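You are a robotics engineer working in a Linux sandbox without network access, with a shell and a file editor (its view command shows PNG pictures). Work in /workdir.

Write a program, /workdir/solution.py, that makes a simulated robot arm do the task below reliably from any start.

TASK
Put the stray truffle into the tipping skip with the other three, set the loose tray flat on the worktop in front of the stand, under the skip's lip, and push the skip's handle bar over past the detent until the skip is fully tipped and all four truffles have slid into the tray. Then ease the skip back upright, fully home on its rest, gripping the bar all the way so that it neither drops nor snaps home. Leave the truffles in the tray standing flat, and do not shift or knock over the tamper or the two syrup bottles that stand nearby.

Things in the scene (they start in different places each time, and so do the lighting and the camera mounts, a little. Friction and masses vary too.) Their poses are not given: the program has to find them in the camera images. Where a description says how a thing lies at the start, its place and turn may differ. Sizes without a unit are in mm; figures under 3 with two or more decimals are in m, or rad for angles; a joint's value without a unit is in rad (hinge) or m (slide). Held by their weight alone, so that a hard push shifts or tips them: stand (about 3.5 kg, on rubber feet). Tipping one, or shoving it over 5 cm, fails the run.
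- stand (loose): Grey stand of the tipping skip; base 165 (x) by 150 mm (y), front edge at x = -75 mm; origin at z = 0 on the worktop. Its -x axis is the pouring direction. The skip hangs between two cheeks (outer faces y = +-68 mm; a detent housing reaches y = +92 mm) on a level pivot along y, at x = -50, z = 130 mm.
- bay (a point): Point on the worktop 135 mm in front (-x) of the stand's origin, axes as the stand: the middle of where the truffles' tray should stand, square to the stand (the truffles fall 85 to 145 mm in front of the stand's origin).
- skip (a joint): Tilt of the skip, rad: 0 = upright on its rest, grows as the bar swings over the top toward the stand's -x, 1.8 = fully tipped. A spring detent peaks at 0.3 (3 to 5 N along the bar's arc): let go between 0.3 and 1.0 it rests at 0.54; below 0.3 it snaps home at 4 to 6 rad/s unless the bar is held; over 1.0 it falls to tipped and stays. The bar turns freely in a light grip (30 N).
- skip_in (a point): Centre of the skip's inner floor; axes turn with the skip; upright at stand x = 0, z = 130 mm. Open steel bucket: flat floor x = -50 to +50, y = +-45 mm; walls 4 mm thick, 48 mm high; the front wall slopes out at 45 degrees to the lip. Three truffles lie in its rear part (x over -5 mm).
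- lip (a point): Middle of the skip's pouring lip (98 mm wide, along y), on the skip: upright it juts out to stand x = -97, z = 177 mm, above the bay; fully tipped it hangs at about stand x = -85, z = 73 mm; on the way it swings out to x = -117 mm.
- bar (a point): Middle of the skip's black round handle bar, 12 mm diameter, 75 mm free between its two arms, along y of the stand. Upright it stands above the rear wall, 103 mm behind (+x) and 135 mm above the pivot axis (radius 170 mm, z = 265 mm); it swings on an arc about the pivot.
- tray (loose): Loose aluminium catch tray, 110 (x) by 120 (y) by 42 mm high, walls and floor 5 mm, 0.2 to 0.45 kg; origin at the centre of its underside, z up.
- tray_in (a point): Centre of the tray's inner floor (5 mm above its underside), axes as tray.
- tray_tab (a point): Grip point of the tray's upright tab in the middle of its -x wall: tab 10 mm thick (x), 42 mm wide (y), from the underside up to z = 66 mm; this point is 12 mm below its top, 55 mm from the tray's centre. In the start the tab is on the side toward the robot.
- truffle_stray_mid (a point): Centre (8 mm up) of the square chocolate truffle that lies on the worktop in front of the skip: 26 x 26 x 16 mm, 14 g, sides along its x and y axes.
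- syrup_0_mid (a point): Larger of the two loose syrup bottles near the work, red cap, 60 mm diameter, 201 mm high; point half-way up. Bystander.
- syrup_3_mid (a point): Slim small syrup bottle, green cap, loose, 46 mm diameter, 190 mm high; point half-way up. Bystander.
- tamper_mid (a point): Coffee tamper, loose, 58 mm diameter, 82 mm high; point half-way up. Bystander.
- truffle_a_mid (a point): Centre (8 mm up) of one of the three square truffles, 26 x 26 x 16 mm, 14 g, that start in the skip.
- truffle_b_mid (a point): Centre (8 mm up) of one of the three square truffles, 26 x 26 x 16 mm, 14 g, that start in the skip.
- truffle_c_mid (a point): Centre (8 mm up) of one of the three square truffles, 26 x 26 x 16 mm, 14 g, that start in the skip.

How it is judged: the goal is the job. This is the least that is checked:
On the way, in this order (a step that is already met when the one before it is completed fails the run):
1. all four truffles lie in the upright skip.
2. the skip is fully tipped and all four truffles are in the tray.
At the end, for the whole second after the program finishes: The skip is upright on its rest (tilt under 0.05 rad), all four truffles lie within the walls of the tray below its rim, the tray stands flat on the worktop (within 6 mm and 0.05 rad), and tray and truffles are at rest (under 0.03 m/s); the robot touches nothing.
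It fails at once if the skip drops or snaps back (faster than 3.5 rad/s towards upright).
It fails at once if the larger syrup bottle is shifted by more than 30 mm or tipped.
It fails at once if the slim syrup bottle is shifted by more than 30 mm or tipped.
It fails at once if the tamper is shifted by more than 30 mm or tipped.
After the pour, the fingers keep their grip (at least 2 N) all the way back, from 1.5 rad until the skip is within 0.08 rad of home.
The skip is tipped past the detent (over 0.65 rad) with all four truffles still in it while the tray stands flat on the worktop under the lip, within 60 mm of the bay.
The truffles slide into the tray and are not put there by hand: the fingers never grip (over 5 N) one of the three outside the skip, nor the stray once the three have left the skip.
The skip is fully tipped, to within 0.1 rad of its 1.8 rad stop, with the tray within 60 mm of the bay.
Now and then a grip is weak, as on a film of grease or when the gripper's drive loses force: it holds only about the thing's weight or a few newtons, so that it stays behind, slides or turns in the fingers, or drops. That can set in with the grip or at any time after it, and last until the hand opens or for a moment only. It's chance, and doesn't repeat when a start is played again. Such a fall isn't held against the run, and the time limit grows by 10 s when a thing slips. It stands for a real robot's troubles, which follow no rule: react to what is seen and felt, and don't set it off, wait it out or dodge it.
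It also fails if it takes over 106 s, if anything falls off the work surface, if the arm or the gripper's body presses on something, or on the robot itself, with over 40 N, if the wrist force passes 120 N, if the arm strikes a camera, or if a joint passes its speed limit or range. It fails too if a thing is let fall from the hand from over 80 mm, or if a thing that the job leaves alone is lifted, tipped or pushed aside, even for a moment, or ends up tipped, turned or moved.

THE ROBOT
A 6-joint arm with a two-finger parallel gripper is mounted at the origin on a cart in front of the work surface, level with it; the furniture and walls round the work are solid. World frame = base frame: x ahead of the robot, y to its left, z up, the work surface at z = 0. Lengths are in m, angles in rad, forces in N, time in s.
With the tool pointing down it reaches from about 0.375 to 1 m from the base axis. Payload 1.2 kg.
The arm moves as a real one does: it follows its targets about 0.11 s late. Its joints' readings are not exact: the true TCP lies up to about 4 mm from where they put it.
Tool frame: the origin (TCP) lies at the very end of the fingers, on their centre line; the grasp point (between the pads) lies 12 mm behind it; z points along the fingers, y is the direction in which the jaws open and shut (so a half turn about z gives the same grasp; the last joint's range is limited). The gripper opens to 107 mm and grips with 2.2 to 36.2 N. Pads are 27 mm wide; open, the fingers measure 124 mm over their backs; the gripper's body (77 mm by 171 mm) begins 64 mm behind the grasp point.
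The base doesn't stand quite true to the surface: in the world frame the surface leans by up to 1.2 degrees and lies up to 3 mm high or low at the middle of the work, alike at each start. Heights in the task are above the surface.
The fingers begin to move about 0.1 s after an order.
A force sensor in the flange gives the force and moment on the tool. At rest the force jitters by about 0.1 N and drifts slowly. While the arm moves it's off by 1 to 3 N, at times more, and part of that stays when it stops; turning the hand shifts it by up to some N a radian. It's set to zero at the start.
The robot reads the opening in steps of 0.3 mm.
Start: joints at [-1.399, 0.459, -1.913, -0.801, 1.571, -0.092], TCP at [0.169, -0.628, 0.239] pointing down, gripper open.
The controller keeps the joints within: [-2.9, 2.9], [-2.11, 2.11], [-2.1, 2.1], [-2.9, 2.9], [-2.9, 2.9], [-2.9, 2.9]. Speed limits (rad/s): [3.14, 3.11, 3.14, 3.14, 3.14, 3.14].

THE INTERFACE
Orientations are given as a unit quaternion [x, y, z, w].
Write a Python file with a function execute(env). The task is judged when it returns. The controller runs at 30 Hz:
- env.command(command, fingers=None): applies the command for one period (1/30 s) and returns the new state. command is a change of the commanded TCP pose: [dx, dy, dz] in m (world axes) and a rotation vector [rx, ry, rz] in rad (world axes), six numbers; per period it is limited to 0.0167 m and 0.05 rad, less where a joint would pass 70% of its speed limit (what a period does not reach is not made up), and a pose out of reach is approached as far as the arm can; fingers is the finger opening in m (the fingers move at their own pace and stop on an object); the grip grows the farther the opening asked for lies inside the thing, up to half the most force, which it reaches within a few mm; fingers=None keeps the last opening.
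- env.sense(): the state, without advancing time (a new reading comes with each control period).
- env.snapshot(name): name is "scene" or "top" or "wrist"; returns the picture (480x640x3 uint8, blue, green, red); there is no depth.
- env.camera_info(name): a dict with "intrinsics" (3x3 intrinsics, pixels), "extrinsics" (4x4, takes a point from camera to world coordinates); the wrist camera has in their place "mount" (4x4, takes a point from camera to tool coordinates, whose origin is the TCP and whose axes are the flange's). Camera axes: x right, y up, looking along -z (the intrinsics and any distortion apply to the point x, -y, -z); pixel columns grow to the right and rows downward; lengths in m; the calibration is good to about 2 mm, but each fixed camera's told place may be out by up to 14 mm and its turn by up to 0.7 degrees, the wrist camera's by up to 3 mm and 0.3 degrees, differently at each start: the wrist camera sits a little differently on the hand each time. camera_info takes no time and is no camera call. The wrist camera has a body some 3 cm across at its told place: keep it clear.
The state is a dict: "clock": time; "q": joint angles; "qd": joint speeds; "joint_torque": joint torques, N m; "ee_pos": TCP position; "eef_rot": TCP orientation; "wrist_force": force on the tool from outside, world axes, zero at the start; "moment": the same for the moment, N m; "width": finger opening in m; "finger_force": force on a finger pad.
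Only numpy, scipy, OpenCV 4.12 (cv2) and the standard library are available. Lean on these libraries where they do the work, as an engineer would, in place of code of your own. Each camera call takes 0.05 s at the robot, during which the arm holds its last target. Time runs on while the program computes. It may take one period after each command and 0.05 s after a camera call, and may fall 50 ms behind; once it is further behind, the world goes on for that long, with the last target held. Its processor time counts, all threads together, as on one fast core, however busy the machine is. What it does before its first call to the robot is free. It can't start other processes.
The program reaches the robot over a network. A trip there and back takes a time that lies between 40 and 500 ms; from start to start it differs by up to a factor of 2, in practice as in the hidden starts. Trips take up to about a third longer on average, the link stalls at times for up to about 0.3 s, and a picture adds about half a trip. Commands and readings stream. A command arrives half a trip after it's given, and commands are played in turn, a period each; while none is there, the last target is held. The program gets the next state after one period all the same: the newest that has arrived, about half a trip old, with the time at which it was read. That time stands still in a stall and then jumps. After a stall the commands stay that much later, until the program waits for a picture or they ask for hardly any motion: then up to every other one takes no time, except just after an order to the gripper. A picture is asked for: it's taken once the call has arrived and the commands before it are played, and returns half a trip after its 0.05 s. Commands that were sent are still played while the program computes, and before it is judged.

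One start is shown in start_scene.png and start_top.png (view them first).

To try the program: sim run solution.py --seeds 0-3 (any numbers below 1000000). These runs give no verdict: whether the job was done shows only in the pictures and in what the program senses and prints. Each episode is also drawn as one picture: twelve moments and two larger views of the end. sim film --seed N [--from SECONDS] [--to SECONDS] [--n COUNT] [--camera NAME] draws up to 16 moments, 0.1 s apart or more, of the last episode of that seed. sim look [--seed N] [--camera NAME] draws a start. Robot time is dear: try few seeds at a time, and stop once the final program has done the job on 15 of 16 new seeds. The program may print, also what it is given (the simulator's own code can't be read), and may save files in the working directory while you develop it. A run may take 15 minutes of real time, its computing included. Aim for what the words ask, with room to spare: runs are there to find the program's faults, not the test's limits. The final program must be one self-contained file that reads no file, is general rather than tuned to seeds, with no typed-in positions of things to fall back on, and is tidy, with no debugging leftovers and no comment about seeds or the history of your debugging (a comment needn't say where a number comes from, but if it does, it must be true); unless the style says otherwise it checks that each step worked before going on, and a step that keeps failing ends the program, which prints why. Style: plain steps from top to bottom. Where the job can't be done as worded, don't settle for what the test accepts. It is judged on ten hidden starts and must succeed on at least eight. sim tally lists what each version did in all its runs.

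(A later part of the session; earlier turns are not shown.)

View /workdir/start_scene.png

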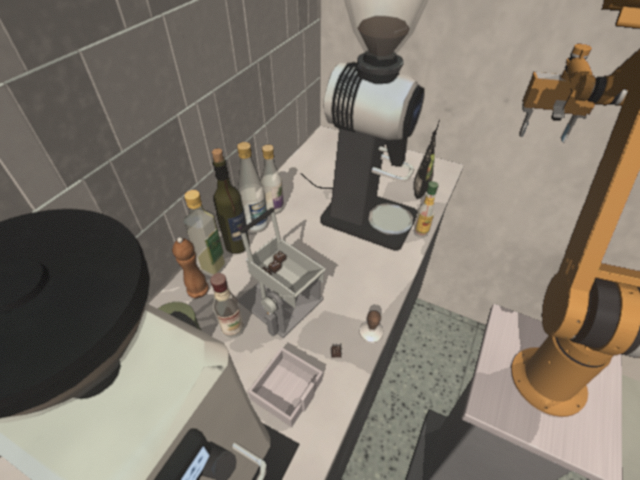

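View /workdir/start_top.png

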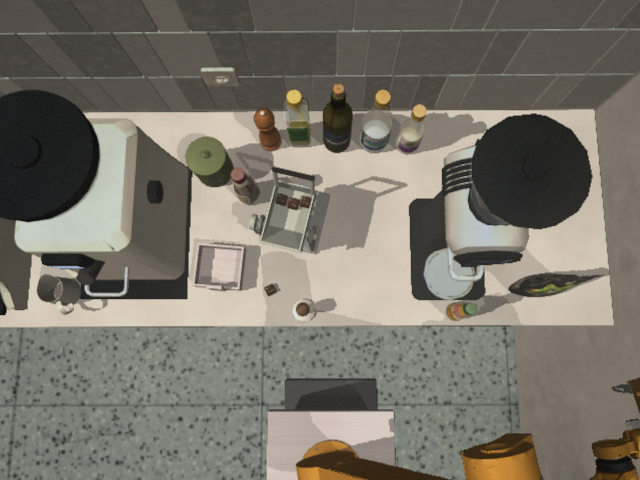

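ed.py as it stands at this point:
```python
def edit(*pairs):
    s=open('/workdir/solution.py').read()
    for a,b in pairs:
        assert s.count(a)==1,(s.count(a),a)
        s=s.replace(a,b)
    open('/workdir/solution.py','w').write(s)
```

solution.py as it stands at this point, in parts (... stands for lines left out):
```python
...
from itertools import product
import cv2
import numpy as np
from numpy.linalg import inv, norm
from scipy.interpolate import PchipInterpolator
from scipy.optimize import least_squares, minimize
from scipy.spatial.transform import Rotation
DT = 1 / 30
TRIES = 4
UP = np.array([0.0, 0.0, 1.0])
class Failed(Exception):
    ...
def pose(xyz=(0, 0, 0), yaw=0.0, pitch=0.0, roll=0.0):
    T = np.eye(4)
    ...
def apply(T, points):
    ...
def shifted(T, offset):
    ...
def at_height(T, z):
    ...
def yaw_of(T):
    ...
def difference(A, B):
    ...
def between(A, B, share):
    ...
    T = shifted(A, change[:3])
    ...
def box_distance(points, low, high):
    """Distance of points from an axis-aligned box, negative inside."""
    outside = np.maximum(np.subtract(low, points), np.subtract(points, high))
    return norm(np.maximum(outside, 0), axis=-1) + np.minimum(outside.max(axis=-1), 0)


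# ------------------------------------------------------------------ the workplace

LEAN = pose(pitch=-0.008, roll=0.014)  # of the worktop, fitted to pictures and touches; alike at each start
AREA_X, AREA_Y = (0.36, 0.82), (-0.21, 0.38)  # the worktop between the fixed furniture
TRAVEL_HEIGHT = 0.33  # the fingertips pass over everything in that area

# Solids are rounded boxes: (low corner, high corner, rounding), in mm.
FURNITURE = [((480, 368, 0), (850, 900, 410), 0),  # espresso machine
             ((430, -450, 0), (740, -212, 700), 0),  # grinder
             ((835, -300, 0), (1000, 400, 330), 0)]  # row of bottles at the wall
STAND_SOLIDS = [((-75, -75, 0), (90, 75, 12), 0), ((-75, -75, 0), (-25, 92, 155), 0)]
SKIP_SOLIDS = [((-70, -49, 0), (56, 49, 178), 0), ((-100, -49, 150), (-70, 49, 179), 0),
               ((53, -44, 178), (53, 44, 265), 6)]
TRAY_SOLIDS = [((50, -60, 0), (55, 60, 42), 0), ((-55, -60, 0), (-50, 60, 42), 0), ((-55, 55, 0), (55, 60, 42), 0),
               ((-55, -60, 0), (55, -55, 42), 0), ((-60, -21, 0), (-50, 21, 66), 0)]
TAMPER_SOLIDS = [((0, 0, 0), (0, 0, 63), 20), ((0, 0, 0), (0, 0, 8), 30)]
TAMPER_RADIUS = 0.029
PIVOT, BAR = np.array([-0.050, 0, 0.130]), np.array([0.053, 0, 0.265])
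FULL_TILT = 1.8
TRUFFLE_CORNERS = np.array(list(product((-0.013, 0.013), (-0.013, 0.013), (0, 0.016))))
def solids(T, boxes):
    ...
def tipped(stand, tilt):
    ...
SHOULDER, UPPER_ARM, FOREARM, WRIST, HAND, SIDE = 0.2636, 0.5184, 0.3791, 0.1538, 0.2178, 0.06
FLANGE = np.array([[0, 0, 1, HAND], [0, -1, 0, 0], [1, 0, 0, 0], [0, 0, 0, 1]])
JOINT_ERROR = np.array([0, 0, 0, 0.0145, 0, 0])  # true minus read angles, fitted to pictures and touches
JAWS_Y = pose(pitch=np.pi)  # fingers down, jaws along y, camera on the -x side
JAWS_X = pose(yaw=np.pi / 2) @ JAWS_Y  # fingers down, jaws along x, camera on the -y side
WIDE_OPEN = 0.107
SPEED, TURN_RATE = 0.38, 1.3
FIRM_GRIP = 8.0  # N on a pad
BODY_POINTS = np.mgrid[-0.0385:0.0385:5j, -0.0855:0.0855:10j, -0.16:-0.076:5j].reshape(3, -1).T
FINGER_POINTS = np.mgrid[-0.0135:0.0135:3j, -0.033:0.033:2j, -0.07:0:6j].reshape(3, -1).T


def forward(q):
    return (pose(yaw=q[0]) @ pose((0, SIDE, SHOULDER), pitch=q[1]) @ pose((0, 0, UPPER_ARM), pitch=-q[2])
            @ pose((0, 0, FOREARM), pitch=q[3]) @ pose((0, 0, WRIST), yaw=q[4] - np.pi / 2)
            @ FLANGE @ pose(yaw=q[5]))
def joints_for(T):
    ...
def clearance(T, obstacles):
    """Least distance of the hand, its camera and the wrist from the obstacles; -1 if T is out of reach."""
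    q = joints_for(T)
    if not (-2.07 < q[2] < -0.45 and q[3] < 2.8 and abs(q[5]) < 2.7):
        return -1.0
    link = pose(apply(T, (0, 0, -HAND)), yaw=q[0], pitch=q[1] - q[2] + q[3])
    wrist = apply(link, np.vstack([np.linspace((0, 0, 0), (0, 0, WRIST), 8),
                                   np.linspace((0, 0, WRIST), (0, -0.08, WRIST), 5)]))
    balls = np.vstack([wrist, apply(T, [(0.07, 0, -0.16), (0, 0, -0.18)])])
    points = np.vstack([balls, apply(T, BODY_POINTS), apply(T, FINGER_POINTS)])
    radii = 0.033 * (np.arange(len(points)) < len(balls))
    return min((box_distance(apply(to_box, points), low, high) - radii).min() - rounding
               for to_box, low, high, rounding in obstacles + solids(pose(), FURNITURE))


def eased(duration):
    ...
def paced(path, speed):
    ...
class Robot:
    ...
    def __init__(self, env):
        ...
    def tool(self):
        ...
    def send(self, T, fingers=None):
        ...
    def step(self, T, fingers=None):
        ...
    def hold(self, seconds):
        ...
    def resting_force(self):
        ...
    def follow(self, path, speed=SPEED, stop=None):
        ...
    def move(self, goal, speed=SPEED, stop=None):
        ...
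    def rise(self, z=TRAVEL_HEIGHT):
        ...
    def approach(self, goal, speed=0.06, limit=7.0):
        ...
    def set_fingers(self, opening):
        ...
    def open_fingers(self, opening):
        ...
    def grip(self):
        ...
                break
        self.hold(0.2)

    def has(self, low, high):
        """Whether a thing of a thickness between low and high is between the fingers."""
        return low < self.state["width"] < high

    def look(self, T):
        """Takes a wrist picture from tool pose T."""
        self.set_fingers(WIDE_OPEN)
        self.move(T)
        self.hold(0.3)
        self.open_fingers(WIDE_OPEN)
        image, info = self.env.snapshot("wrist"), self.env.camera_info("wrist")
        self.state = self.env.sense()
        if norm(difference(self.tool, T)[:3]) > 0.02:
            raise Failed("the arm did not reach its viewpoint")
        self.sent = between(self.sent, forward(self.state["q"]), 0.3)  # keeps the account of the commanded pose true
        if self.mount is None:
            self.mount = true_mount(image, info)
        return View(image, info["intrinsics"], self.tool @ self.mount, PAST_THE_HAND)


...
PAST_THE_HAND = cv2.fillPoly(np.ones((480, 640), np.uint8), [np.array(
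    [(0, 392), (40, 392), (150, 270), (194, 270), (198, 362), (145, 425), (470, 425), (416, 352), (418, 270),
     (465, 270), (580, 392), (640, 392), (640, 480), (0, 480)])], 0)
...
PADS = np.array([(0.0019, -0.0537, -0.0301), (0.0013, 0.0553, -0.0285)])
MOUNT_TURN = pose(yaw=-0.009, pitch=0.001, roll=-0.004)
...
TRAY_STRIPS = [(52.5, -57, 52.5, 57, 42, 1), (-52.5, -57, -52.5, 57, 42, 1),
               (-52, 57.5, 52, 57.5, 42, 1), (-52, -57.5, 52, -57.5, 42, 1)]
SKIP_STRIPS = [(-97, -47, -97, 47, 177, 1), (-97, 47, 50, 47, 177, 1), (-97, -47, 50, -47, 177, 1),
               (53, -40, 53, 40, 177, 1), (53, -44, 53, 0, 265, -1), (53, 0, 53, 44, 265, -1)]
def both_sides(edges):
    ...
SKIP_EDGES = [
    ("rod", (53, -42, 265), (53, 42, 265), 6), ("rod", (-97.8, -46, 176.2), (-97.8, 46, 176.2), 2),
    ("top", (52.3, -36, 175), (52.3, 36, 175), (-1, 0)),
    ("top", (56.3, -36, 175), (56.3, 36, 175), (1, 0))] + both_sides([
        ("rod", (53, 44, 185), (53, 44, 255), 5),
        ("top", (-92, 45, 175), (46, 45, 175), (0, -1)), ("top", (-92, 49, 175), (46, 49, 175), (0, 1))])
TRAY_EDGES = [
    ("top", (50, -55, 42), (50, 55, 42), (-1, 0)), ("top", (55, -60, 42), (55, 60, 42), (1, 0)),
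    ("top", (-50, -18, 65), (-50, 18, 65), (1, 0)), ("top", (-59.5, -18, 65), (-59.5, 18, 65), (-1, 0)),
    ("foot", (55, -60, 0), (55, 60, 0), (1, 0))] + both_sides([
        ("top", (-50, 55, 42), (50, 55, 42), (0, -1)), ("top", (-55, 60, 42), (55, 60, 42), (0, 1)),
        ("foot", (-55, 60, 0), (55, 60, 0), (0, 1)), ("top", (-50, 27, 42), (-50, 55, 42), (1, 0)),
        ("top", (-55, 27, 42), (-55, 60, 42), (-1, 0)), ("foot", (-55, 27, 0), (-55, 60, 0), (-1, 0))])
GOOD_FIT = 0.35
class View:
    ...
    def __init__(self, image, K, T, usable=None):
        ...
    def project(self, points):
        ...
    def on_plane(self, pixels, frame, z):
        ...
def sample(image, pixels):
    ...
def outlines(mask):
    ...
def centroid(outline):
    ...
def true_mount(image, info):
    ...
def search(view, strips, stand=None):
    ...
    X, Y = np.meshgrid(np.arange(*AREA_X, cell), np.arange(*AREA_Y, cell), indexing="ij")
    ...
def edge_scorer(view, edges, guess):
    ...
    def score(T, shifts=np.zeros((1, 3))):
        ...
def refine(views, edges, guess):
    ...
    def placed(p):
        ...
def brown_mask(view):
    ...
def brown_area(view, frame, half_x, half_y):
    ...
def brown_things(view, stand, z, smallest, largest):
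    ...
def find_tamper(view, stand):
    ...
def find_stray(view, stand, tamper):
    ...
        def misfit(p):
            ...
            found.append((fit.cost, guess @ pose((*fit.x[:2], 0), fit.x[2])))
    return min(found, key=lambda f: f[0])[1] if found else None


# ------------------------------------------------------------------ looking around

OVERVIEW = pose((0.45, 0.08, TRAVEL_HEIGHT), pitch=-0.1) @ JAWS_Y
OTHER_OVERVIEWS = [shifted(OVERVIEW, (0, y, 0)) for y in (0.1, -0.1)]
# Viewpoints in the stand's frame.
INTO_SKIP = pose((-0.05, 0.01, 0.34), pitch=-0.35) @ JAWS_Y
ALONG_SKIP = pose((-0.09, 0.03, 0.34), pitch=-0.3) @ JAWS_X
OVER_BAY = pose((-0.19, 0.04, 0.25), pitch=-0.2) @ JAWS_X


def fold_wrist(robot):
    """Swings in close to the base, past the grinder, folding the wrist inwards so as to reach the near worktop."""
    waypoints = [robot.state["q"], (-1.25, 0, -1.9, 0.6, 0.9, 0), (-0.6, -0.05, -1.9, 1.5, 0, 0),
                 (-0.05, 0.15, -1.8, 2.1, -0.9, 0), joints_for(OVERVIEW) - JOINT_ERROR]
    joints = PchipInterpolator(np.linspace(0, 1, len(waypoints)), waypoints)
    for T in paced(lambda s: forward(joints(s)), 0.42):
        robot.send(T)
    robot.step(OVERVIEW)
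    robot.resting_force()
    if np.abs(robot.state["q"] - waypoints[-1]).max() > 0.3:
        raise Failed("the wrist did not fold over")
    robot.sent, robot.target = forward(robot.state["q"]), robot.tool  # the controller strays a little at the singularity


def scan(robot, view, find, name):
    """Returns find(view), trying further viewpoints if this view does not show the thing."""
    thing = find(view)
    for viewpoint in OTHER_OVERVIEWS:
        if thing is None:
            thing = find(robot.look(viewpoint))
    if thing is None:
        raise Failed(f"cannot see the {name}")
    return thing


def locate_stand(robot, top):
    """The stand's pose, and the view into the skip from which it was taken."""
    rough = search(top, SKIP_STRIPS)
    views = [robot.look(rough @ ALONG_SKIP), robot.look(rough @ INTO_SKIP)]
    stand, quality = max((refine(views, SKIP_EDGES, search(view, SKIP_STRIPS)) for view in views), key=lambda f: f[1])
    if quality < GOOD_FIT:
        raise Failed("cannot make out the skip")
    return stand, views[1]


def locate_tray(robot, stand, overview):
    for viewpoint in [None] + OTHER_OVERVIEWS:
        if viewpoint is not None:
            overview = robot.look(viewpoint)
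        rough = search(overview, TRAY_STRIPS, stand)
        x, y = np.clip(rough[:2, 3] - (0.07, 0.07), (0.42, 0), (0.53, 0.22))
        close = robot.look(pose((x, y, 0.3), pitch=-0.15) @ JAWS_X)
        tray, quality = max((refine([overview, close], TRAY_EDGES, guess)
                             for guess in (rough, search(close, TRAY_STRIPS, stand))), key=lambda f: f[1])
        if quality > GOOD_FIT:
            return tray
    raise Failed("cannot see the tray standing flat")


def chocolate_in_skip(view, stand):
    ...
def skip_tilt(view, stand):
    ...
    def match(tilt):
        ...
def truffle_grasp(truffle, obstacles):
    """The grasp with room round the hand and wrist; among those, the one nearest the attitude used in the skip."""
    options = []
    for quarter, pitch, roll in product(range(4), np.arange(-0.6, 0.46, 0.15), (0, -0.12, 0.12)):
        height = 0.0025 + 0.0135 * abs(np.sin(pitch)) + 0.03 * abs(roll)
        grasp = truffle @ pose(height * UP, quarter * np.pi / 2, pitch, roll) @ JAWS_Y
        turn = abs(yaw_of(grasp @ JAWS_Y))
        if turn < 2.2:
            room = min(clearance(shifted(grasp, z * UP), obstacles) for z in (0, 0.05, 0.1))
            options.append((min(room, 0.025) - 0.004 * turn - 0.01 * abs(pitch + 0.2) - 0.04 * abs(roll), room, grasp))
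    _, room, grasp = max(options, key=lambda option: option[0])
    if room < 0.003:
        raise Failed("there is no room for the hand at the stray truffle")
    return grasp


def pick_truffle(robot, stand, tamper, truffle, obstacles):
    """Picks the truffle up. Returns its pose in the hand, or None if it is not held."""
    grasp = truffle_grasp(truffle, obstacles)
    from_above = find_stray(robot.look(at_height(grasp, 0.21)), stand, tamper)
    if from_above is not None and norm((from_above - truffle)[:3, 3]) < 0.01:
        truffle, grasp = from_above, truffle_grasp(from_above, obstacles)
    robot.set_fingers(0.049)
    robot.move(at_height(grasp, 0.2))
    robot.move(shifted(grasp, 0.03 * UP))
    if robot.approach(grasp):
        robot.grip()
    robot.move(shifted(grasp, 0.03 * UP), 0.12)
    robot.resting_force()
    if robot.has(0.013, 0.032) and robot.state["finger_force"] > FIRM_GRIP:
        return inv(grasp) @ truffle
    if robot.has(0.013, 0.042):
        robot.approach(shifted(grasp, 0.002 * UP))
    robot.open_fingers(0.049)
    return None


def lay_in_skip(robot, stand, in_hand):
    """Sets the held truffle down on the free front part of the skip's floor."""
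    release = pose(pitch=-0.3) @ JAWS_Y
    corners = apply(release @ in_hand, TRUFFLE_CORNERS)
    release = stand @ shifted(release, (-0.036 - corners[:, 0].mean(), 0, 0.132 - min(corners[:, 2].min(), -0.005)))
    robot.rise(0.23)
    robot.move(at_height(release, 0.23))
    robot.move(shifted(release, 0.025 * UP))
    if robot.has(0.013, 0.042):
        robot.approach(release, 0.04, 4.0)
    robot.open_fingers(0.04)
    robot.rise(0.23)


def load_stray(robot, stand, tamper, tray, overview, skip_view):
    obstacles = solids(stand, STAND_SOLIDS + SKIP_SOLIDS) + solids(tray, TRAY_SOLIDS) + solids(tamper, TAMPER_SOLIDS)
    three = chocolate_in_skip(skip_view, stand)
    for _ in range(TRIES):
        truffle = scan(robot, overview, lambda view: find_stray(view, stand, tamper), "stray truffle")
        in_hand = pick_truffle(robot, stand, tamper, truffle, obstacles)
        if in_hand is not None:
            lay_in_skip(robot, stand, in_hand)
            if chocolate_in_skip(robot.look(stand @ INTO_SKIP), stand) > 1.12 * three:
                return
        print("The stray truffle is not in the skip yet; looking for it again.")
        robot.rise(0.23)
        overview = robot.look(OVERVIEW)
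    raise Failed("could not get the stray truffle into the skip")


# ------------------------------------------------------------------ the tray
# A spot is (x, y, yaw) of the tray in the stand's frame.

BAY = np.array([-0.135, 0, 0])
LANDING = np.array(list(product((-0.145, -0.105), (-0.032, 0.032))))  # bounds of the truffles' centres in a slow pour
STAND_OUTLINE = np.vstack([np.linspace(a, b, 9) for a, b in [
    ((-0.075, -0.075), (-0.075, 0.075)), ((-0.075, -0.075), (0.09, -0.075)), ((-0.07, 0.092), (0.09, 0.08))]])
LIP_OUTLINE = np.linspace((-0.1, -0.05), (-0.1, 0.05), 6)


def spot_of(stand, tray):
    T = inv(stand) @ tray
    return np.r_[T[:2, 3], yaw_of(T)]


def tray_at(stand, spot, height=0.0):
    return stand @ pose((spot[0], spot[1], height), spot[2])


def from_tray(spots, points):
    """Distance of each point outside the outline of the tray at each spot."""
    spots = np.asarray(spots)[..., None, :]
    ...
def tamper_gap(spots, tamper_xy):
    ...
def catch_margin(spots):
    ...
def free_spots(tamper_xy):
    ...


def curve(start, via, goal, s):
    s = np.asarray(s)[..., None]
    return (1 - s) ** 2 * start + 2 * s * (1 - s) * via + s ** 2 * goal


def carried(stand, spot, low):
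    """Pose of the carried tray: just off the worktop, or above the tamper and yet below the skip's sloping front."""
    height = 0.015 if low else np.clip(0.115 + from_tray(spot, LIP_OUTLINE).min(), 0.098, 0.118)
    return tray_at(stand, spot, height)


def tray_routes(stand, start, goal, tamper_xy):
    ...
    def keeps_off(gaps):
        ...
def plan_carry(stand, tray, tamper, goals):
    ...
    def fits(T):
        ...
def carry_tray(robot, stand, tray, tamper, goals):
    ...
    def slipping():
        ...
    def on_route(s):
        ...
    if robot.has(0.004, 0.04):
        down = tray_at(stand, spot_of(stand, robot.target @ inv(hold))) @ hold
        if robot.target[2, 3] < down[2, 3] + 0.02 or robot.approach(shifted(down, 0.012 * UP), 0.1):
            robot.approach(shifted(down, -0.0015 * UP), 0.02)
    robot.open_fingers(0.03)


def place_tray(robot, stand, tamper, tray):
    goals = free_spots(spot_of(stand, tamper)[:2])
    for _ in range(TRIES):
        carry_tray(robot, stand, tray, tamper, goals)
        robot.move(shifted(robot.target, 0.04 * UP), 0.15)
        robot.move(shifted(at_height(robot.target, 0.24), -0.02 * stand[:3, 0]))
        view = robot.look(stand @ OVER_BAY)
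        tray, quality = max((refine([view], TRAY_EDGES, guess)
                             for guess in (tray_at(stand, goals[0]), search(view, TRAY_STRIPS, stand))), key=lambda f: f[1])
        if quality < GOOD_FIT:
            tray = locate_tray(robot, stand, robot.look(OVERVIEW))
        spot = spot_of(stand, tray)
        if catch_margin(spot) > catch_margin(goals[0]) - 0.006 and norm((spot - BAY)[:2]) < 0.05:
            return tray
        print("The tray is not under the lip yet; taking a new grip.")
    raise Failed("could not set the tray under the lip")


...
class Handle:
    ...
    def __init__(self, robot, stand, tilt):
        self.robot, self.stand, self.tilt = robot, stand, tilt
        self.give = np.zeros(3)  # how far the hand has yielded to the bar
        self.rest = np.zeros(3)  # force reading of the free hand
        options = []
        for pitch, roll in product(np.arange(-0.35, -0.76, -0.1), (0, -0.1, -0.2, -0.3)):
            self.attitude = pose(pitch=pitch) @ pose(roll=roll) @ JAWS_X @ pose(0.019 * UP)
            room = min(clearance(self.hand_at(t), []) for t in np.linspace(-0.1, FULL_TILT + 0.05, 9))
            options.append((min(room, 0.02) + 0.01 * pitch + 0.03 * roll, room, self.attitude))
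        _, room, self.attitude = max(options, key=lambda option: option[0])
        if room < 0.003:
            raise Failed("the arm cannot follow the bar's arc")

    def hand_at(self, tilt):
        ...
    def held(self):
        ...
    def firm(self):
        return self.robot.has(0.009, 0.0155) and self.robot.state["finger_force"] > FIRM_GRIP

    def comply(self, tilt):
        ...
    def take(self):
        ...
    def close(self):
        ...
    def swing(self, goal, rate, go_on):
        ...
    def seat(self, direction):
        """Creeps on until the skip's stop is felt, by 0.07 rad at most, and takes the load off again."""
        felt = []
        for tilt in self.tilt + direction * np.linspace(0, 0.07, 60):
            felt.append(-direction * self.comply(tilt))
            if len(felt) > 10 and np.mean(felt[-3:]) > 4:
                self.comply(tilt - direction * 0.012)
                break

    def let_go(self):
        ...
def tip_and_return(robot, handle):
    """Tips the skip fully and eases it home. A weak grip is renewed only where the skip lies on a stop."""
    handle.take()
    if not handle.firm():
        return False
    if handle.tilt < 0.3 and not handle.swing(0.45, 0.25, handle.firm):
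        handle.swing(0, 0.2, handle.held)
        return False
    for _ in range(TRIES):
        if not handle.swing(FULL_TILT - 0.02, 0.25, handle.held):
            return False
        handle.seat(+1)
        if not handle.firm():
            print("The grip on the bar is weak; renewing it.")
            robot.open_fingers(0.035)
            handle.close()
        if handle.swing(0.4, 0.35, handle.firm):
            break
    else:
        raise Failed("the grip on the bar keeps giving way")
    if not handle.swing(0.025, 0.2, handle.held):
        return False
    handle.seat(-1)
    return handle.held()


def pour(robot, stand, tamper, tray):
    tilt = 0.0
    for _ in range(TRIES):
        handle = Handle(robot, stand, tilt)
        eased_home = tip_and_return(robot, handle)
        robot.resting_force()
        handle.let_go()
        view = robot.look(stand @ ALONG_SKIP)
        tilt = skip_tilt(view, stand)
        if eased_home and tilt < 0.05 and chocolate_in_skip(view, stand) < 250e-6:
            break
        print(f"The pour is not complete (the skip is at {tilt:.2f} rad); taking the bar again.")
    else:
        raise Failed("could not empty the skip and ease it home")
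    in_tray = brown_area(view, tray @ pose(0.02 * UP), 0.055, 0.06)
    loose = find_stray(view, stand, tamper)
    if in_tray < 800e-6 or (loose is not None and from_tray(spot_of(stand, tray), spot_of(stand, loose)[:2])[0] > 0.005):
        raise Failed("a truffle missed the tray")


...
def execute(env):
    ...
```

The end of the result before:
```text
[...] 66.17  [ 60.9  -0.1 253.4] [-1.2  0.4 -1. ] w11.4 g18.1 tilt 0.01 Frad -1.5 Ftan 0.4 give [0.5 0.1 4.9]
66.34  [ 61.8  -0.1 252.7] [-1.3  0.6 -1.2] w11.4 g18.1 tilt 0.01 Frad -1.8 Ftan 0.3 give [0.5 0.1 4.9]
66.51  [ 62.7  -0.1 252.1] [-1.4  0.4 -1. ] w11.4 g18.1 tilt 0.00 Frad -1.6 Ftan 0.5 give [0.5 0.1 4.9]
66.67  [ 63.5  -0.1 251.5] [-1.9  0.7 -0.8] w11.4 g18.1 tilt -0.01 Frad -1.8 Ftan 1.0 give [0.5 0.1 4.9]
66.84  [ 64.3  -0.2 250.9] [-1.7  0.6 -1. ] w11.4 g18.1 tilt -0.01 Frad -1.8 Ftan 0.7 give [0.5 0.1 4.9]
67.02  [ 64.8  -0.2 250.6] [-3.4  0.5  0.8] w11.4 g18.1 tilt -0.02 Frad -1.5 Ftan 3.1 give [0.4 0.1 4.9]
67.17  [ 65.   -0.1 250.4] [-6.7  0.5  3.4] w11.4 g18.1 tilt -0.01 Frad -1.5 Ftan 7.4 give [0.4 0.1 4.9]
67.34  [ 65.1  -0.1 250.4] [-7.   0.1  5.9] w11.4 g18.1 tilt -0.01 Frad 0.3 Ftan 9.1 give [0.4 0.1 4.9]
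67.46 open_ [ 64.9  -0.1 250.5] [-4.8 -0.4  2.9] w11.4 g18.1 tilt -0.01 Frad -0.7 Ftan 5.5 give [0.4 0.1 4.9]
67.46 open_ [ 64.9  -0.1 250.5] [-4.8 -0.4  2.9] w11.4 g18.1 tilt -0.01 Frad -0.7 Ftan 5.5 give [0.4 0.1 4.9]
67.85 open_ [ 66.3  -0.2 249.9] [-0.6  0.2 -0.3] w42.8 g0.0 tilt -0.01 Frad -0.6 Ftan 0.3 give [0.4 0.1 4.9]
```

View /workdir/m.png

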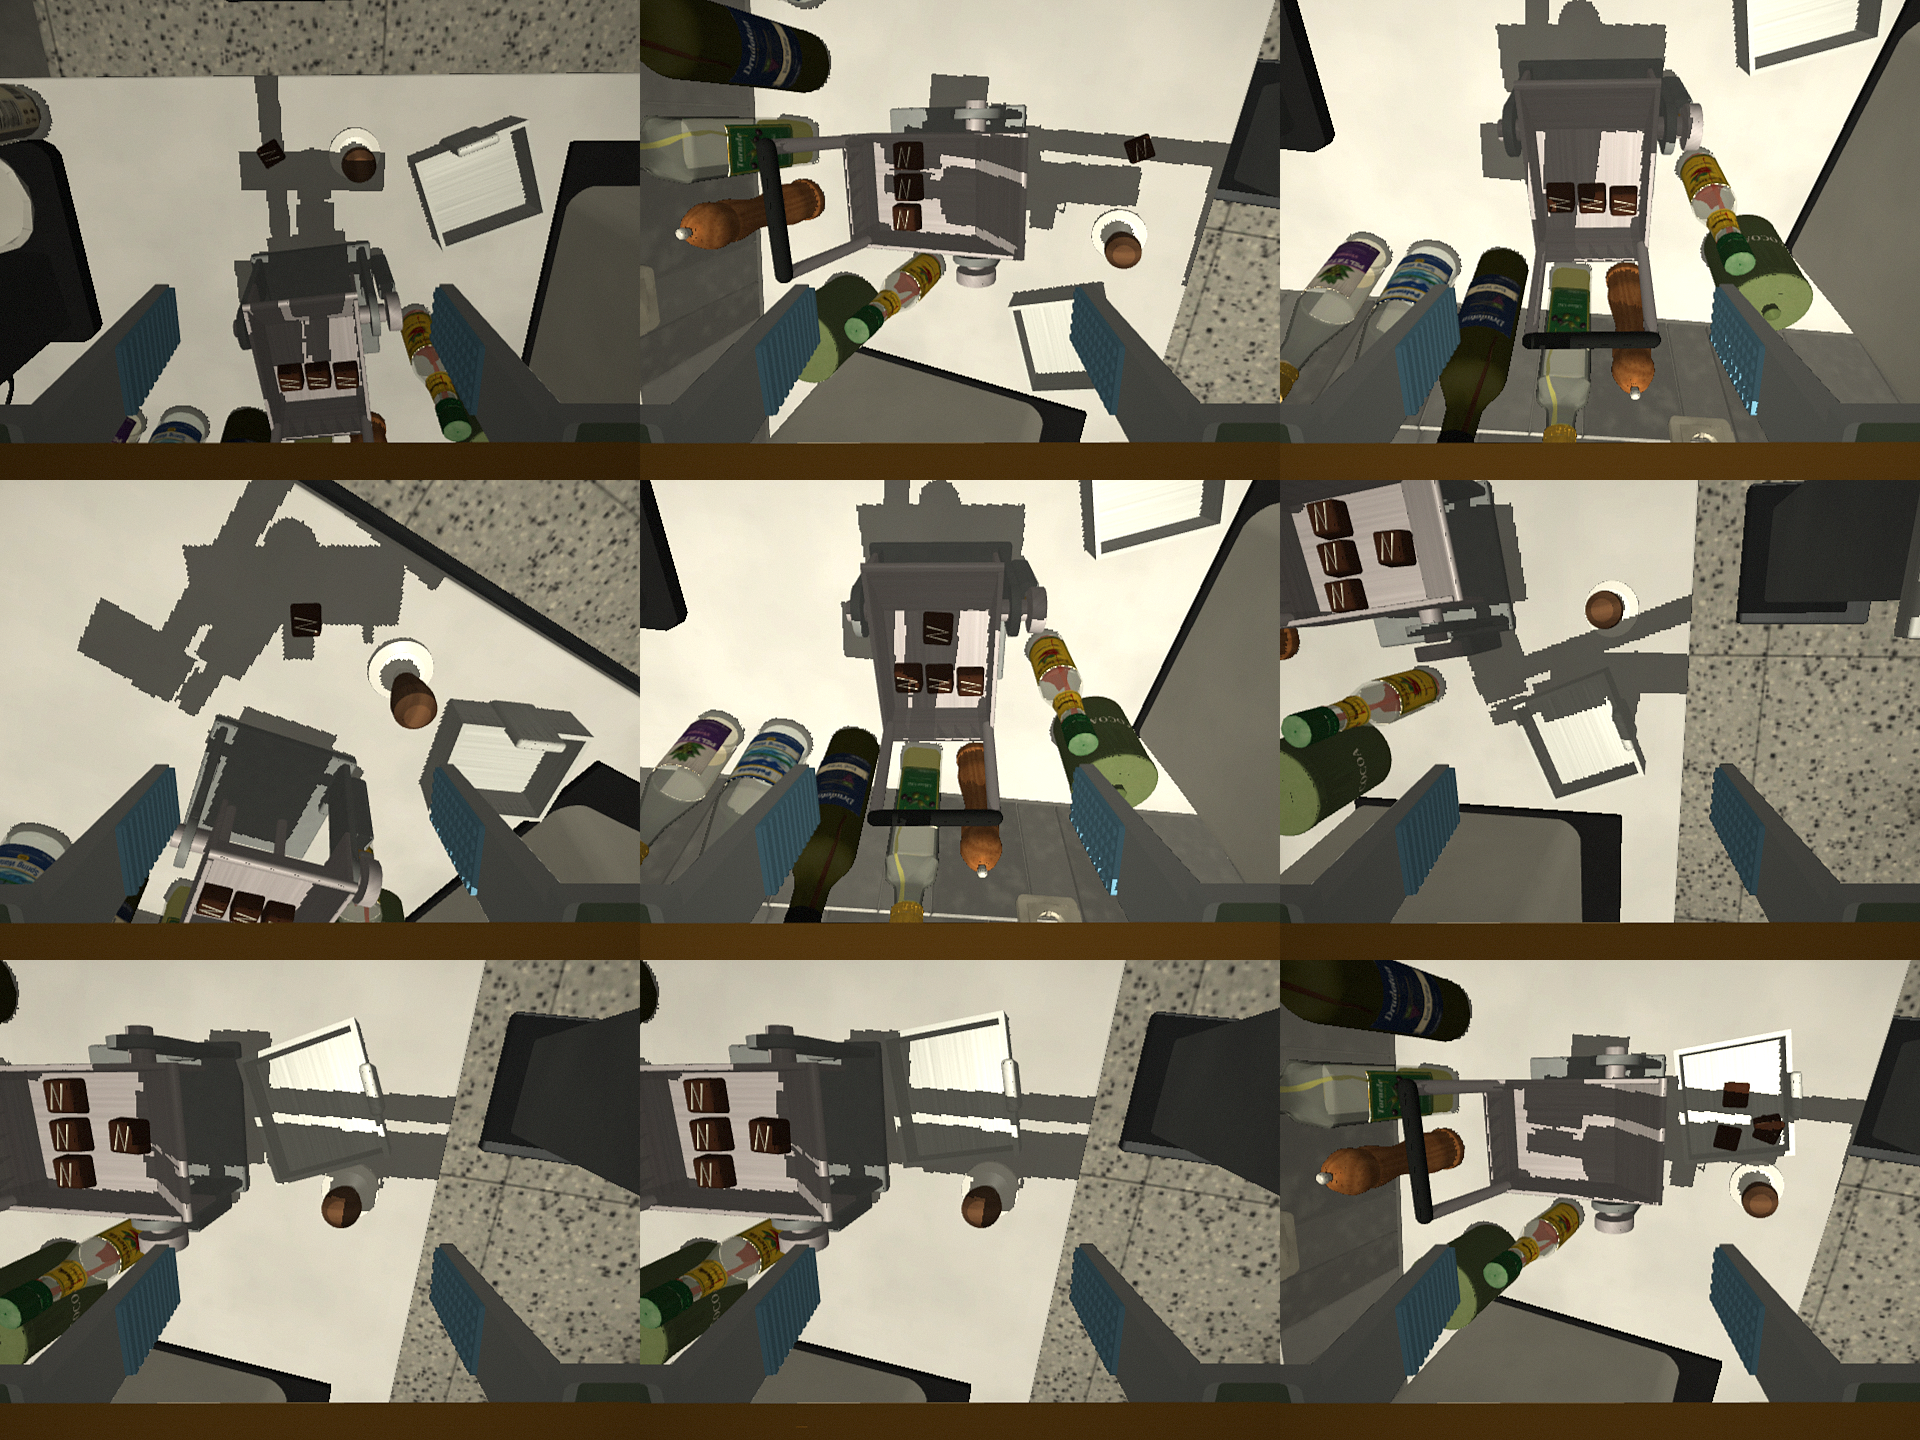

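```bash
cd /workdir; python3 - <<'E'
from ed import edit
s=open('solution.py').read()
a,b=s.index("def carried("),s.index("def place_tray")
new='''def staging_spot(goal, tamper_xy):
    """The spot nearest the goal at which the tray can come down between the skip and the tamper."""
    spots = goal + np.mgrid[-0.05:0.001:0.002, -0.03:0.001:0.002, 0:1].reshape(3, -1).T
    free = spots[(from_tray(spots, LIP_OUTLINE).min(axis=1) > 0.008) & (tamper_gap(spots, tamper_xy) > 0.004)]
    return min(free, key=lambda spot: norm(spot - goal), default=None)


def curves(stand, start, end, outline, tamper_xy, past_tamper):
    """Via spots of the best curves that stay over the worktop and miss the outline, and the tamper if so asked."""
    middle = (start + end) / 2
    vias = middle + np.mgrid[-0.16:0.041:0.01, -0.1:0.121:0.02, -0.8:0.81:0.4].reshape(3, -1).T
    spots = curve(start, vias[:, None], end, np.linspace(0, 1, 21))
    to_stand, to_tamper = from_tray(spots, outline).min(axis=2), tamper_gap(spots, tamper_xy)
    from_start, from_end = (norm(spots[..., :2] - spot[:2], axis=2) for spot in (start, end))

    def keeps_off(gaps):
        needed = np.minimum(gaps[:, :1] - 0.001 + 0.03 * from_start, gaps[:, -1:] - 0.001 + 0.03 * from_end)
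        return (gaps > np.minimum(needed, 0.012)).all(axis=1)
    good = keeps_off(to_stand) & (apply(stand, spots * (1, 1, 0))[..., 0].min(axis=1) > AREA_X[0] + 0.05)
    if past_tamper:
        good &= keeps_off(to_tamper)
    merit = (np.minimum(to_tamper, 0.03).mean(axis=1) + np.minimum(to_stand, 0.025).mean(axis=1)
             - 0.05 * norm((vias - middle) * (1, 1, 0.1), axis=1))
    return vias[good][np.argsort(-merit[good])][:200:5]


def routes(stand, start, goal, tamper_xy):
    """Ways to the goal: first just above the worktop and round the tamper, then high over it.

    A route is a list of legs, a leg a curve (from, via, to) of (x, y, yaw, height)."""
    def straight(a, height_a, b, height_b):
        return np.linspace(np.r_[a, height_a], np.r_[b, height_b], 3)

    for via in curves(stand, start, goal, STAND_OUTLINE, tamper_xy, True):
        yield [straight(start, 0, start, LOW), np.c_[[start, via, goal], [LOW] * 3]]
    staging = staging_spot(goal, tamper_xy)
    if staging is not None and from_tray(start, LIP_OUTLINE).min() > 0.003:
        for via in curves(stand, start, staging, np.vstack([STAND_OUTLINE, LIP_OUTLINE]), tamper_xy, False):
            yield [straight(start, 0, start, HIGH), np.c_[[start, via, staging], [HIGH] * 3],
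                   straight(staging, HIGH, staging, LOW), straight(staging, LOW, goal, LOW)]


def plan_carry(stand, start, tamper, goals):
    """The hand's pose on the tray, and a route to the best goal that the wrist has room for with one grip."""
    obstacles = solids(stand, STAND_SOLIDS + SKIP_SOLIDS) + solids(tamper, TAMPER_SOLIDS)

    def room(hold, spot):
        return min(clearance(shifted(tray_at(stand, spot) @ hold, z * UP), obstacles) for z in (0, 0.04, 0.1))
    holds = [pose((-0.055, 0, 0.052), roll=roll) @ JAWS_X @ pose(0.014 * UP) for roll in np.arange(-0.45, 0.46, 0.05)]
    holds = [hold for hold in holds if room(hold, start) > ROOM]
    for goal in goals:
        def merit(hold):
            furniture = min(clearance(tray_at(stand, spot) @ hold, []) for spot in (start, goal))
            return min(furniture, 0.025) - 0.02 * abs(hold[1, 2])
        hold = max((hold for hold in holds if room(hold, goal) > ROOM), key=merit, default=None)
        if hold is None:
            continue
        for route in routes(stand, start, goal, spot_of(stand, tamper)[:2]):
            if all(clearance(tray_at(stand, point) @ hold, obstacles) > ROOM
                   for leg in route[::-1] for point in curve(*leg, np.linspace(0, 1, 11))):
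                return hold, route
    raise Failed("there is no clear way to carry the tray to the bay")


def carry_tray(robot, stand, tray, tamper, goals):
    """Carries the tray by its tab. If it slips or meets something, it is set down at the nearest free place."""
    start = spot_of(stand, tray)
    hold, route = plan_carry(stand, start, tamper, goals)
    grasp = tray_at(stand, start) @ hold
    robot.set_fingers(0.04)
    robot.move(at_height(grasp, 0.24))
    robot.move(shifted(grasp, 0.042 * UP))
    if not robot.approach(grasp):
        return
    robot.grip()
    forces = []

    def trouble():
        forces.append(robot.state["wrist_force"])
        return not robot.grips(0.007, 0.0135) or norm(forces[-1] - forces[-10:][0]) > 12

    for leg in route:
        def hand(s):
            return tray_at(stand, curve(*leg, s)) @ hold
        if not robot.follow(hand, 0.18, trouble):
            print("The tray slipped or met something; setting it down.")
            shares = np.linspace(0, 1, 81)
            now = min(shares, key=lambda s: norm(difference(hand(s), robot.target)))
            gaps = tamper_gap(curve(*leg, shares), spot_of(stand, tamper)[:2])
            free = min(shares[gaps > 0.004], key=lambda s: abs(s - now), default=now)
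            robot.follow(lambda s: hand(now + s * (free - now)), 0.1)
            break
    if robot.has(0.004, WIDE_OPEN):
        down = tray_at(stand, spot_of(stand, robot.target @ inv(hold))) @ hold
        if robot.target[2, 3] > down[2, 3] + 2 * LOW and not robot.approach(shifted(down, LOW * UP), 0.08, 15.0):
            raise Failed("something is under the tray, so that it cannot be set down")
        robot.approach(shifted(down, -0.001 * UP), 0.025, 12.0)
    robot.open_fingers(0.03)


'''
open('solution.py','w').write(s[:a]+new+s[b:])
edit(("np.linspace((0, 0, 0), (0, 0, WRIST), 8)","np.linspace((0, 0, 0), (0, 0, -WRIST), 8)"),("(0, 0, WRIST), (0, -0.08, WRIST), 5","(0, 0, -WRIST), (0, -0.075, -WRIST), 5"),
("(740, -212, 700)","(740, -215, 700)"),("(-100, -49, 150)","(-100, -49, 124)"),
("FIRM_GRIP = 8.0  # N on a pad\n","FIRM_GRIP = 8.0  # N on a pad\nROOM = 0.005  # least planned clearance\n"),
('''def tray_at(stand, spot, height=0.0):
    return stand @ pose((spot[0], spot[1], height), spot[2])''','''def tray_at(stand, spot):
    return stand @ pose((spot[0], spot[1], spot[3] if len(spot) > 3 else 0), spot[2])'''),
("# A spot is (x, y, yaw) of the tray in the stand's frame.\n\n","# A spot is (x, y, yaw) of the tray in the stand's frame, followed by its height while it is carried.\n\nLOW, HIGH = 0.015, 0.118\n"),
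('''    def look(self, T):
        """Takes a wrist picture from tool pose T."""
''','''    def grips(self, low, high):
        return self.has(low, high) and self.state["finger_force"] > FIRM_GRIP

    def look(self, T):
        """Takes a wrist picture from tool pose T."""
'''),
('robot.has(0.013, 0.032) and robot.state["finger_force"] > FIRM_GRIP','robot.grips(0.013, 0.032)'),
('self.robot.has(0.009, 0.0155) and self.robot.state["finger_force"] > FIRM_GRIP','self.robot.grips(0.008, 0.0155)'),
('''def fold_wrist(robot):''','''def viewpoint(stand, local):
    """A viewpoint given in the stand's frame, moved sideways if the wrist needs more room."""
    options = [shifted(stand @ local, (0, y, 0)) for y in np.arange(0, 0.1, 0.01)]
    return max(options, key=lambda T: min(clearance(T, []), 0.02))


def fold_wrist(robot):'''),
("robot.look(rough @ ALONG_SKIP), robot.look(rough @ INTO_SKIP)]","robot.look(viewpoint(rough, local)) for local in (ALONG_SKIP, INTO_SKIP)]"),
("stand @ INTO_SKIP","viewpoint(stand, INTO_SKIP)"),("stand @ OVER_BAY","viewpoint(stand, OVER_BAY)"),("stand @ ALONG_SKIP","viewpoint(stand, ALONG_SKIP)"),
("(0.1, -0.1)]","(0.1, -0.08)]"),
("""    for viewpoint in OTHER_OVERVIEWS:
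        if thing is None:
            thing = find(robot.look(viewpoint))""","""    for other in OTHER_OVERVIEWS:
        if thing is None:
            thing = find(robot.look(other))"""),
("""    for viewpoint in [None] + OTHER_OVERVIEWS:
        if viewpoint is not None:
            overview = robot.look(viewpoint)""","""    for other in [None] + OTHER_OVERVIEWS:
        if other is not None:
            overview = robot.look(other)"""),
('''    release = pose(pitch=-0.3) @ JAWS_Y
    corners = apply(release @ in_hand, TRUFFLE_CORNERS)
    release = stand @ shifted(release, (-0.036 - corners[:, 0].mean(), 0, 0.132 - min(corners[:, 2].min(), -0.005)))
''','''    options = []
    for roll in (0, -0.06, -0.12):
        attitude = pose(pitch=-0.3, roll=roll) @ JAWS_Y
        corners = apply(attitude @ in_hand, TRUFFLE_CORNERS)
        lowest = min(corners[:, 2].min(), 0.03 * roll - 0.005)
        options.append(stand @ shifted(attitude, (-0.036 - corners[:, 0].mean(), 0, 0.132 - lowest)))
    release = max(options, key=lambda T: min(clearance(T, []), 0.015))
'''),
('''    if room < 0.003:
        raise Failed("there is no room''','''    if room < ROOM:
        raise Failed("there is no room'''),("        if room < 0.003:","        if room < ROOM:"),
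("by 0.07 rad at most","by 0.06 rad at most"),("np.linspace(0, 0.07, 60)","np.linspace(0, 0.06, 75)"),("felt[-3:]) > 4:","felt[-2:]) > 3.5:"),("direction * 0.012","direction * 0.008"),
("FULL_TILT - 0.02, 0.25","FULL_TILT - 0.015, 0.25"),("swing(0.025,","swing(0.02,"),
)
E
cat > off.py <<'E'
# kinematic dry run on random layouts: no robot, ideal vision
import solution as m,sys,io,contextlib,time
from solution import *
np.set_printoptions(precision=3,suppress=True,linewidth=200)
def layout(r):
    while 1:
        S=pose((r.uniform(.62,.68),r.uniform(-.07,.1),.004))@LEAN@pose(yaw=r.uniform(-.35,.35))
        on=lambda x,y,a:tray_at(S,spot_of(S,pose((x,y,0),a)))
        T=on(r.uniform(.46,.62),r.uniform(.18,.3),r.uniform(-.5,.5));P=on(r.uniform(.4,.46),r.uniform(.08,.2),0)
        R=S@pose((r.uniform(-.21,-.18),r.uniform(-.06,.06),0),r.uniform(-.8,.8))
        t,p,c=(spot_of(S,x) for x in(T,P,R))
        if from_tray(t,STAND_OUTLINE).min()>.02 and tamper_gap(t,p[:2])>.015 and norm((p-c)[:2])>.065 and from_tray(t,c[:2])[0]>.03 and norm((p-BAY)[:2])>.08: return S,T,P,R
def run(seed):
    S,T,P,R=layout(np.random.default_rng(seed));W=dict(T=T,ph='start',w=.107,n=0,worst={},hops=[],dq=0)
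    class Env:
        q=joints_for(OVERVIEW)-JOINT_ERROR
        def sense(s): return dict(q=s.q,qd=np.zeros(6),wrist_force=np.zeros(3),width=W['w'],finger_force=18)
        def command(s,c,f):
            assert norm(c[:3])<.0167 and norm(c[3:])<.05,(W['ph'],c)
            q=joints_for(rb.target)-JOINT_ERROR;W['dq']=max(W['dq'],abs(q-s.q).max());s.q=q;W['n']+=1
            if f is not None: W['w']=max(f,.023 if W['ph']=='truffle' else .011)
            if W['n']%2==0 and norm(c)>1e-6:
                ob=solids(P,TAMPER_SOLIDS)+solids(S,STAND_SOLIDS)+solids(tipped(S,W['h'].tilt) if 'h' in W else S,SKIP_SOLIDS)+solids(pose(),[((660,150,0),(780,280,204),0)])
                fp=m.FINGER_POINTS;loc=apply(inv(S),rb.target[:3,3])
                if (W['ph']=='truffle' and abs(loc[0]+.036)<.012) or 'h' in W: m.FINGER_POINTS=fp[:0]
                d=clearance(rb.target,ob);m.FINGER_POINTS=fp
                if d<W['worst'].get(W['ph'],(.004,))[0]: W['worst'][W['ph']]=(round(d,3),loc,q)
            return s.sense()
    rb=Robot(Env());rb.look=lambda T:rb.move(T);msg='';t=time.time()
    try:
        for l in(ALONG_SKIP,INTO_SKIP): rb.look(viewpoint(S,l))
        W['ph']='truffle';m.find_stray=lambda *a:None
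        lay_in_skip(rb,S,pick_truffle(rb,S,P,R,solids(S,STAND_SOLIDS+SKIP_SOLIDS)+solids(T,TRAY_SOLIDS)+solids(P,TAMPER_SOLIDS)));rb.look(viewpoint(S,INTO_SKIP))
        W['ph']='tray';m.search=lambda *a:W['T'];m.refine=lambda *a:(W['T'],1)
        def pc(*a):
            t=time.time();h,r=plan_carry(*a);W['T']=tray_at(S,r[-1][-1][:3]);W['hops'].append('%s%.2f/y%.3f/%.1fs'%('LH'[len(r)>2],h[1,2],r[-1][-1][1],time.time()-t));return h,r
        m.plan_carry=pc
        with contextlib.redirect_stdout(io.StringIO()): place_tray(rb,S,P,locate_tray(rb,S,None))
        W['ph']='bar';h=W['h']=Handle(rb,S,0);tip_and_return(rb,h);h.let_go();h.tilt=0;rb.look(viewpoint(S,ALONG_SKIP))
    except (Failed,AssertionError) as e: msg='FAIL %s S%s %.2f T%s %.2f P%s'%(e,S[:2,3],yaw_of(S),T[:2,3],yaw_of(T),P[:2,3])
    return '%d %s margin %.3f dq %.3f %s %s'%(seed,W['hops'],catch_margin(spot_of(S,W['T'])),W['dq'],W['worst'] or '',msg)
if __name__=='__main__':
    from multiprocessing import Pool
    for l in Pool(4).imap(run,range(int(sys.argv[1]))): print(l)
E
time OMP_NUM_THREADS=1 python3 off.py 80
```

```text
0 ['H0.10/y0.000/1.4s'] margin 0.016 dq 0.051  
1 ['H0.00/y0.004/3.5s'] margin 0.016 dq 0.051  
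2 ['H-0.10/y-0.004/2.9s'] margin 0.016 dq 0.049  
3 [] margin -0.231 dq 0.049  FAIL there is no room for the hand at the stray truffle S[ 0.625 -0.03 ] 0.21 T[0.553 0.191] -0.07 P[0.429 0.099]
4 ['H0.00/y0.000/1.4s'] margin 0.016 dq 0.049  
5 ['H0.10/y0.028/4.6s', 'L-0.10/y0.000/0.6s'] margin 0.016 dq 0.049  
6 ['H0.20/y0.000/1.2s'] margin 0.016 dq 0.048  
7 ['H0.00/y0.000/1.1s'] margin 0.016 dq 0.048  
8 ['H0.00/y0.000/1.1s'] margin 0.016 dq 0.053  
9 ['H0.00/y0.000/1.0s'] margin 0.016 dq 0.054  
10 ['H0.20/y0.000/1.0s'] margin 0.016 dq 0.051  
11 ['H0.00/y-0.024/1.1s'] margin -0.000 dq 0.053  
12 ['H0.00/y0.000/1.3s'] margin 0.016 dq 0.049  
13 ['L-0.05/y0.000/0.6s'] margin 0.016 dq 0.053  
14 ['H0.00/y0.000/1.1s'] margin 0.016 dq 0.052  
15 ['H0.15/y0.016/5.3s', 'L0.00/y0.000/0.6s'] margin 0.016 dq 0.051  
16 ['L0.05/y0.020/1.2s', 'L-0.15/y0.000/0.7s'] margin 0.016 dq 0.049 {'tray': (-1.0, array([-0.056,  0.346,  0.233]), array([ 0.361,  0.919, -0.964,  2.791, -1.629, -1.371]))} 
17 ['H-0.39/y0.000/1.1s'] margin 0.016 dq 0.048 {'tray': (np.float64(-0.006), array([-0.032,  0.257,  0.039]), array([ 0.348,  1.113, -1.219,  2.47 , -1.198, -1.269]))} FAIL the arm cannot follow the bar's arc S[ 0.656 -0.056] 0.35 T[0.593 0.184] 0.07 P[0.437 0.081]
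18 ['H0.20/y-0.020/1.2s'] margin 0.003 dq 0.055  
19 ['H0.00/y0.000/0.9s'] margin 0.016 dq 0.048  
20 ['L0.00/y0.000/0.6s'] margin 0.016 dq 0.052  
21 ['H0.00/y0.000/1.1s'] margin 0.016 dq 0.053  
22 ['H0.00/y0.000/1.1s'] margin 0.016 dq 0.048  
23 ['L0.00/y0.000/0.6s'] margin 0.016 dq 0.046  
24 ['L0.20/y0.000/0.5s'] margin 0.016 dq 0.047  
25 ['H-0.05/y0.000/1.0s'] margin 0.016 dq 0.053  
26 ['H0.10/y0.000/1.1s'] margin 0.016 dq 0.047  
27 ['L0.10/y0.000/0.6s'] margin 0.016 dq 0.048  
28 ['H0.00/y0.000/1.2s'] margin 0.016 dq 0.048  
29 ['H-0.05/y0.000/1.0s'] margin 0.016 dq 0.049  
30 ['H0.05/y-0.040/1.2s'] margin -0.013 dq 0.059  
31 ['L0.10/y0.036/2.9s', 'L-0.20/y0.000/0.6s'] margin 0.016 dq 0.051  
32 ['H0.00/y0.000/1.1s'] margin 0.016 dq 0.048  
33 ['H0.05/y0.000/1.1s'] margin 0.016 dq 0.047  
34 ['L0.10/y0.000/0.7s'] margin 0.016 dq 0.046  
35 ['H0.05/y0.020/3.3s', 'L-0.10/y0.000/0.6s'] margin 0.016 dq 0.048  
36 ['H0.00/y0.000/1.2s'] margin 0.016 dq 0.053  
37 ['H0.00/y0.000/1.3s'] margin 0.016 dq 0.048  
38 ['H0.25/y0.044/2.6s', 'L-0.10/y0.000/0.7s'] margin 0.016 dq 0.049  
39 ['L0.00/y0.004/2.1s'] margin 0.016 dq 0.045  
40 ['H0.00/y0.000/1.0s'] margin 0.016 dq 0.052  
41 ['L0.10/y0.000/0.5s'] margin 0.016 dq 0.053  
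42 ['H0.00/y0.000/1.3s'] margin 0.016 dq 0.051  
43 ['L0.05/y0.000/0.7s'] margin 0.016 dq 0.049 {'tray': (np.float64(0.003), array([-0.203,  0.11 ,  0.053]), array([ 0.069,  0.929, -1.526,  2.208, -1.627, -1.034]))} 
44 ['H0.00/y0.000/1.3s'] margin 0.016 dq 0.049 {'tray': (np.float64(0.004), array([-0.077,  0.202,  0.053]), array([ 0.202,  1.047, -1.223,  2.418, -1.583, -1.726]))} 
45 ['H0.00/y0.000/1.1s'] margin 0.016 dq 0.050  
46 ['L0.25/y0.016/0.7s', 'L0.00/y0.000/0.6s'] margin 0.016 dq 0.054 {'bar': (-1.0, array([0.048, 0.001, 0.326]), array([-0.185,  0.909, -0.648,  2.786, -1.594, -1.59 ]))} 
47 ['H0.30/y0.000/1.1s'] margin 0.016 dq 0.051  
48 ['H0.00/y0.000/0.9s'] margin 0.016 dq 0.049  
49 ['H0.15/y0.000/0.9s'] margin 0.016 dq 0.052  
50 ['H0.00/y0.000/1.1s'] margin 0.016 dq 0.051  
51 ['H0.20/y0.000/1.1s'] margin 0.016 dq 0.053  
52 ['L0.00/y0.000/0.7s'] margin 0.016 dq 0.048  
53 ['H0.00/y-0.016/1.0s'] margin 0.007 dq 0.051  
54 ['H0.00/y0.000/1.1s'] margin 0.016 dq 0.052  
55 ['H0.05/y0.000/1.0s'] margin 0.016 dq 0.049  
56 [] margin -0.332 dq 0.048  FAIL there is no room for the hand at the stray truffle S[ 0.664 -0.067] 0.34 T[0.576 0.245] -0.26 P[0.436 0.123]
57 ['H0.00/y0.000/1.1s'] margin 0.016 dq 0.054 {'bar': (-1.0, array([0.048, 0.   , 0.326]), array([-0.058,  0.91 , -0.645,  2.786, -1.611, -1.638]))} 
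58 ['L0.25/y0.052/0.6s', 'L0.00/y0.052/0.9s', 'L0.00/y0.052/0.8s', 'L0.00/y0.052/1.0s'] margin -0.023 dq 0.053  FAIL could not set the tray under the lip S[0.639 0.08 ] -0.18 T[0.493 0.281] -0.36 P[0.418 0.097]
59 ['L-0.05/y0.000/0.7s'] margin 0.016 dq 0.051  
60 ['L0.10/y0.000/0.6s'] margin 0.016 dq 0.048  
61 ['L0.00/y0.000/0.6s'] margin 0.016 dq 0.049  
62 ['H0.00/y0.000/1.0s'] margin 0.016 dq 0.054  
63 ['H0.00/y0.000/1.3s'] margin 0.016 dq 0.049  
64 ['H0.30/y0.000/1.0s'] margin 0.016 dq 0.049 {'bar': (-1.0, array([0.048, 0.001, 0.325]), array([-0.062,  0.912, -0.646,  2.792, -1.502, -1.338]))} 
65 ['H0.15/y-0.036/1.1s'] margin -0.010 dq 0.061  
66 ['H-0.15/y0.000/1.0s'] margin 0.016 dq 0.056  
67 ['H0.00/y0.000/1.1s'] margin 0.016 dq 0.049  
68 ['H0.15/y0.000/0.9s'] margin 0.016 dq 0.049  
69 ['H0.00/y0.000/1.1s'] margin 0.016 dq 0.049  
70 ['L0.00/y0.000/0.7s'] margin 0.016 dq 0.047  
71 ['H0.00/y0.000/1.2s'] margin 0.016 dq 0.051  
72 ['H0.10/y0.000/1.2s'] margin 0.016 dq 0.054 {'bar': (-1.0, array([0.048, 0.004, 0.326]), array([-0.165,  0.909, -0.65 ,  2.786, -1.477, -1.544]))} 
73 ['H0.00/y-0.008/1.1s'] margin 0.015 dq 0.051 {'tray': (np.float64(-0.001), array([-0.12 ,  0.233,  0.065]), array([ 0.283,  1.068, -1.131,  2.488, -1.582, -0.82 ]))} 
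74 ['L0.00/y0.000/0.6s'] margin 0.016 dq 0.054  
75 [] margin -0.320 dq 0.049  FAIL there is no room for the hand at the stray truffle S[ 0.633 -0.044] 0.11 T[0.569 0.292] 0.25 P[0.456 0.194]
76 ['H0.05/y0.000/1.0s'] margin 0.016 dq 0.049  
77 ['L0.10/y0.000/0.8s'] margin 0.016 dq 0.050  
78 ['H0.20/y0.000/0.9s'] margin 0.016 dq 0.052  
79 ['H0.00/y0.000/1.0s'] margin 0.016 dq 0.049  

real	2m54.262s
user	10m33.191s
sys	0m10.831s
```

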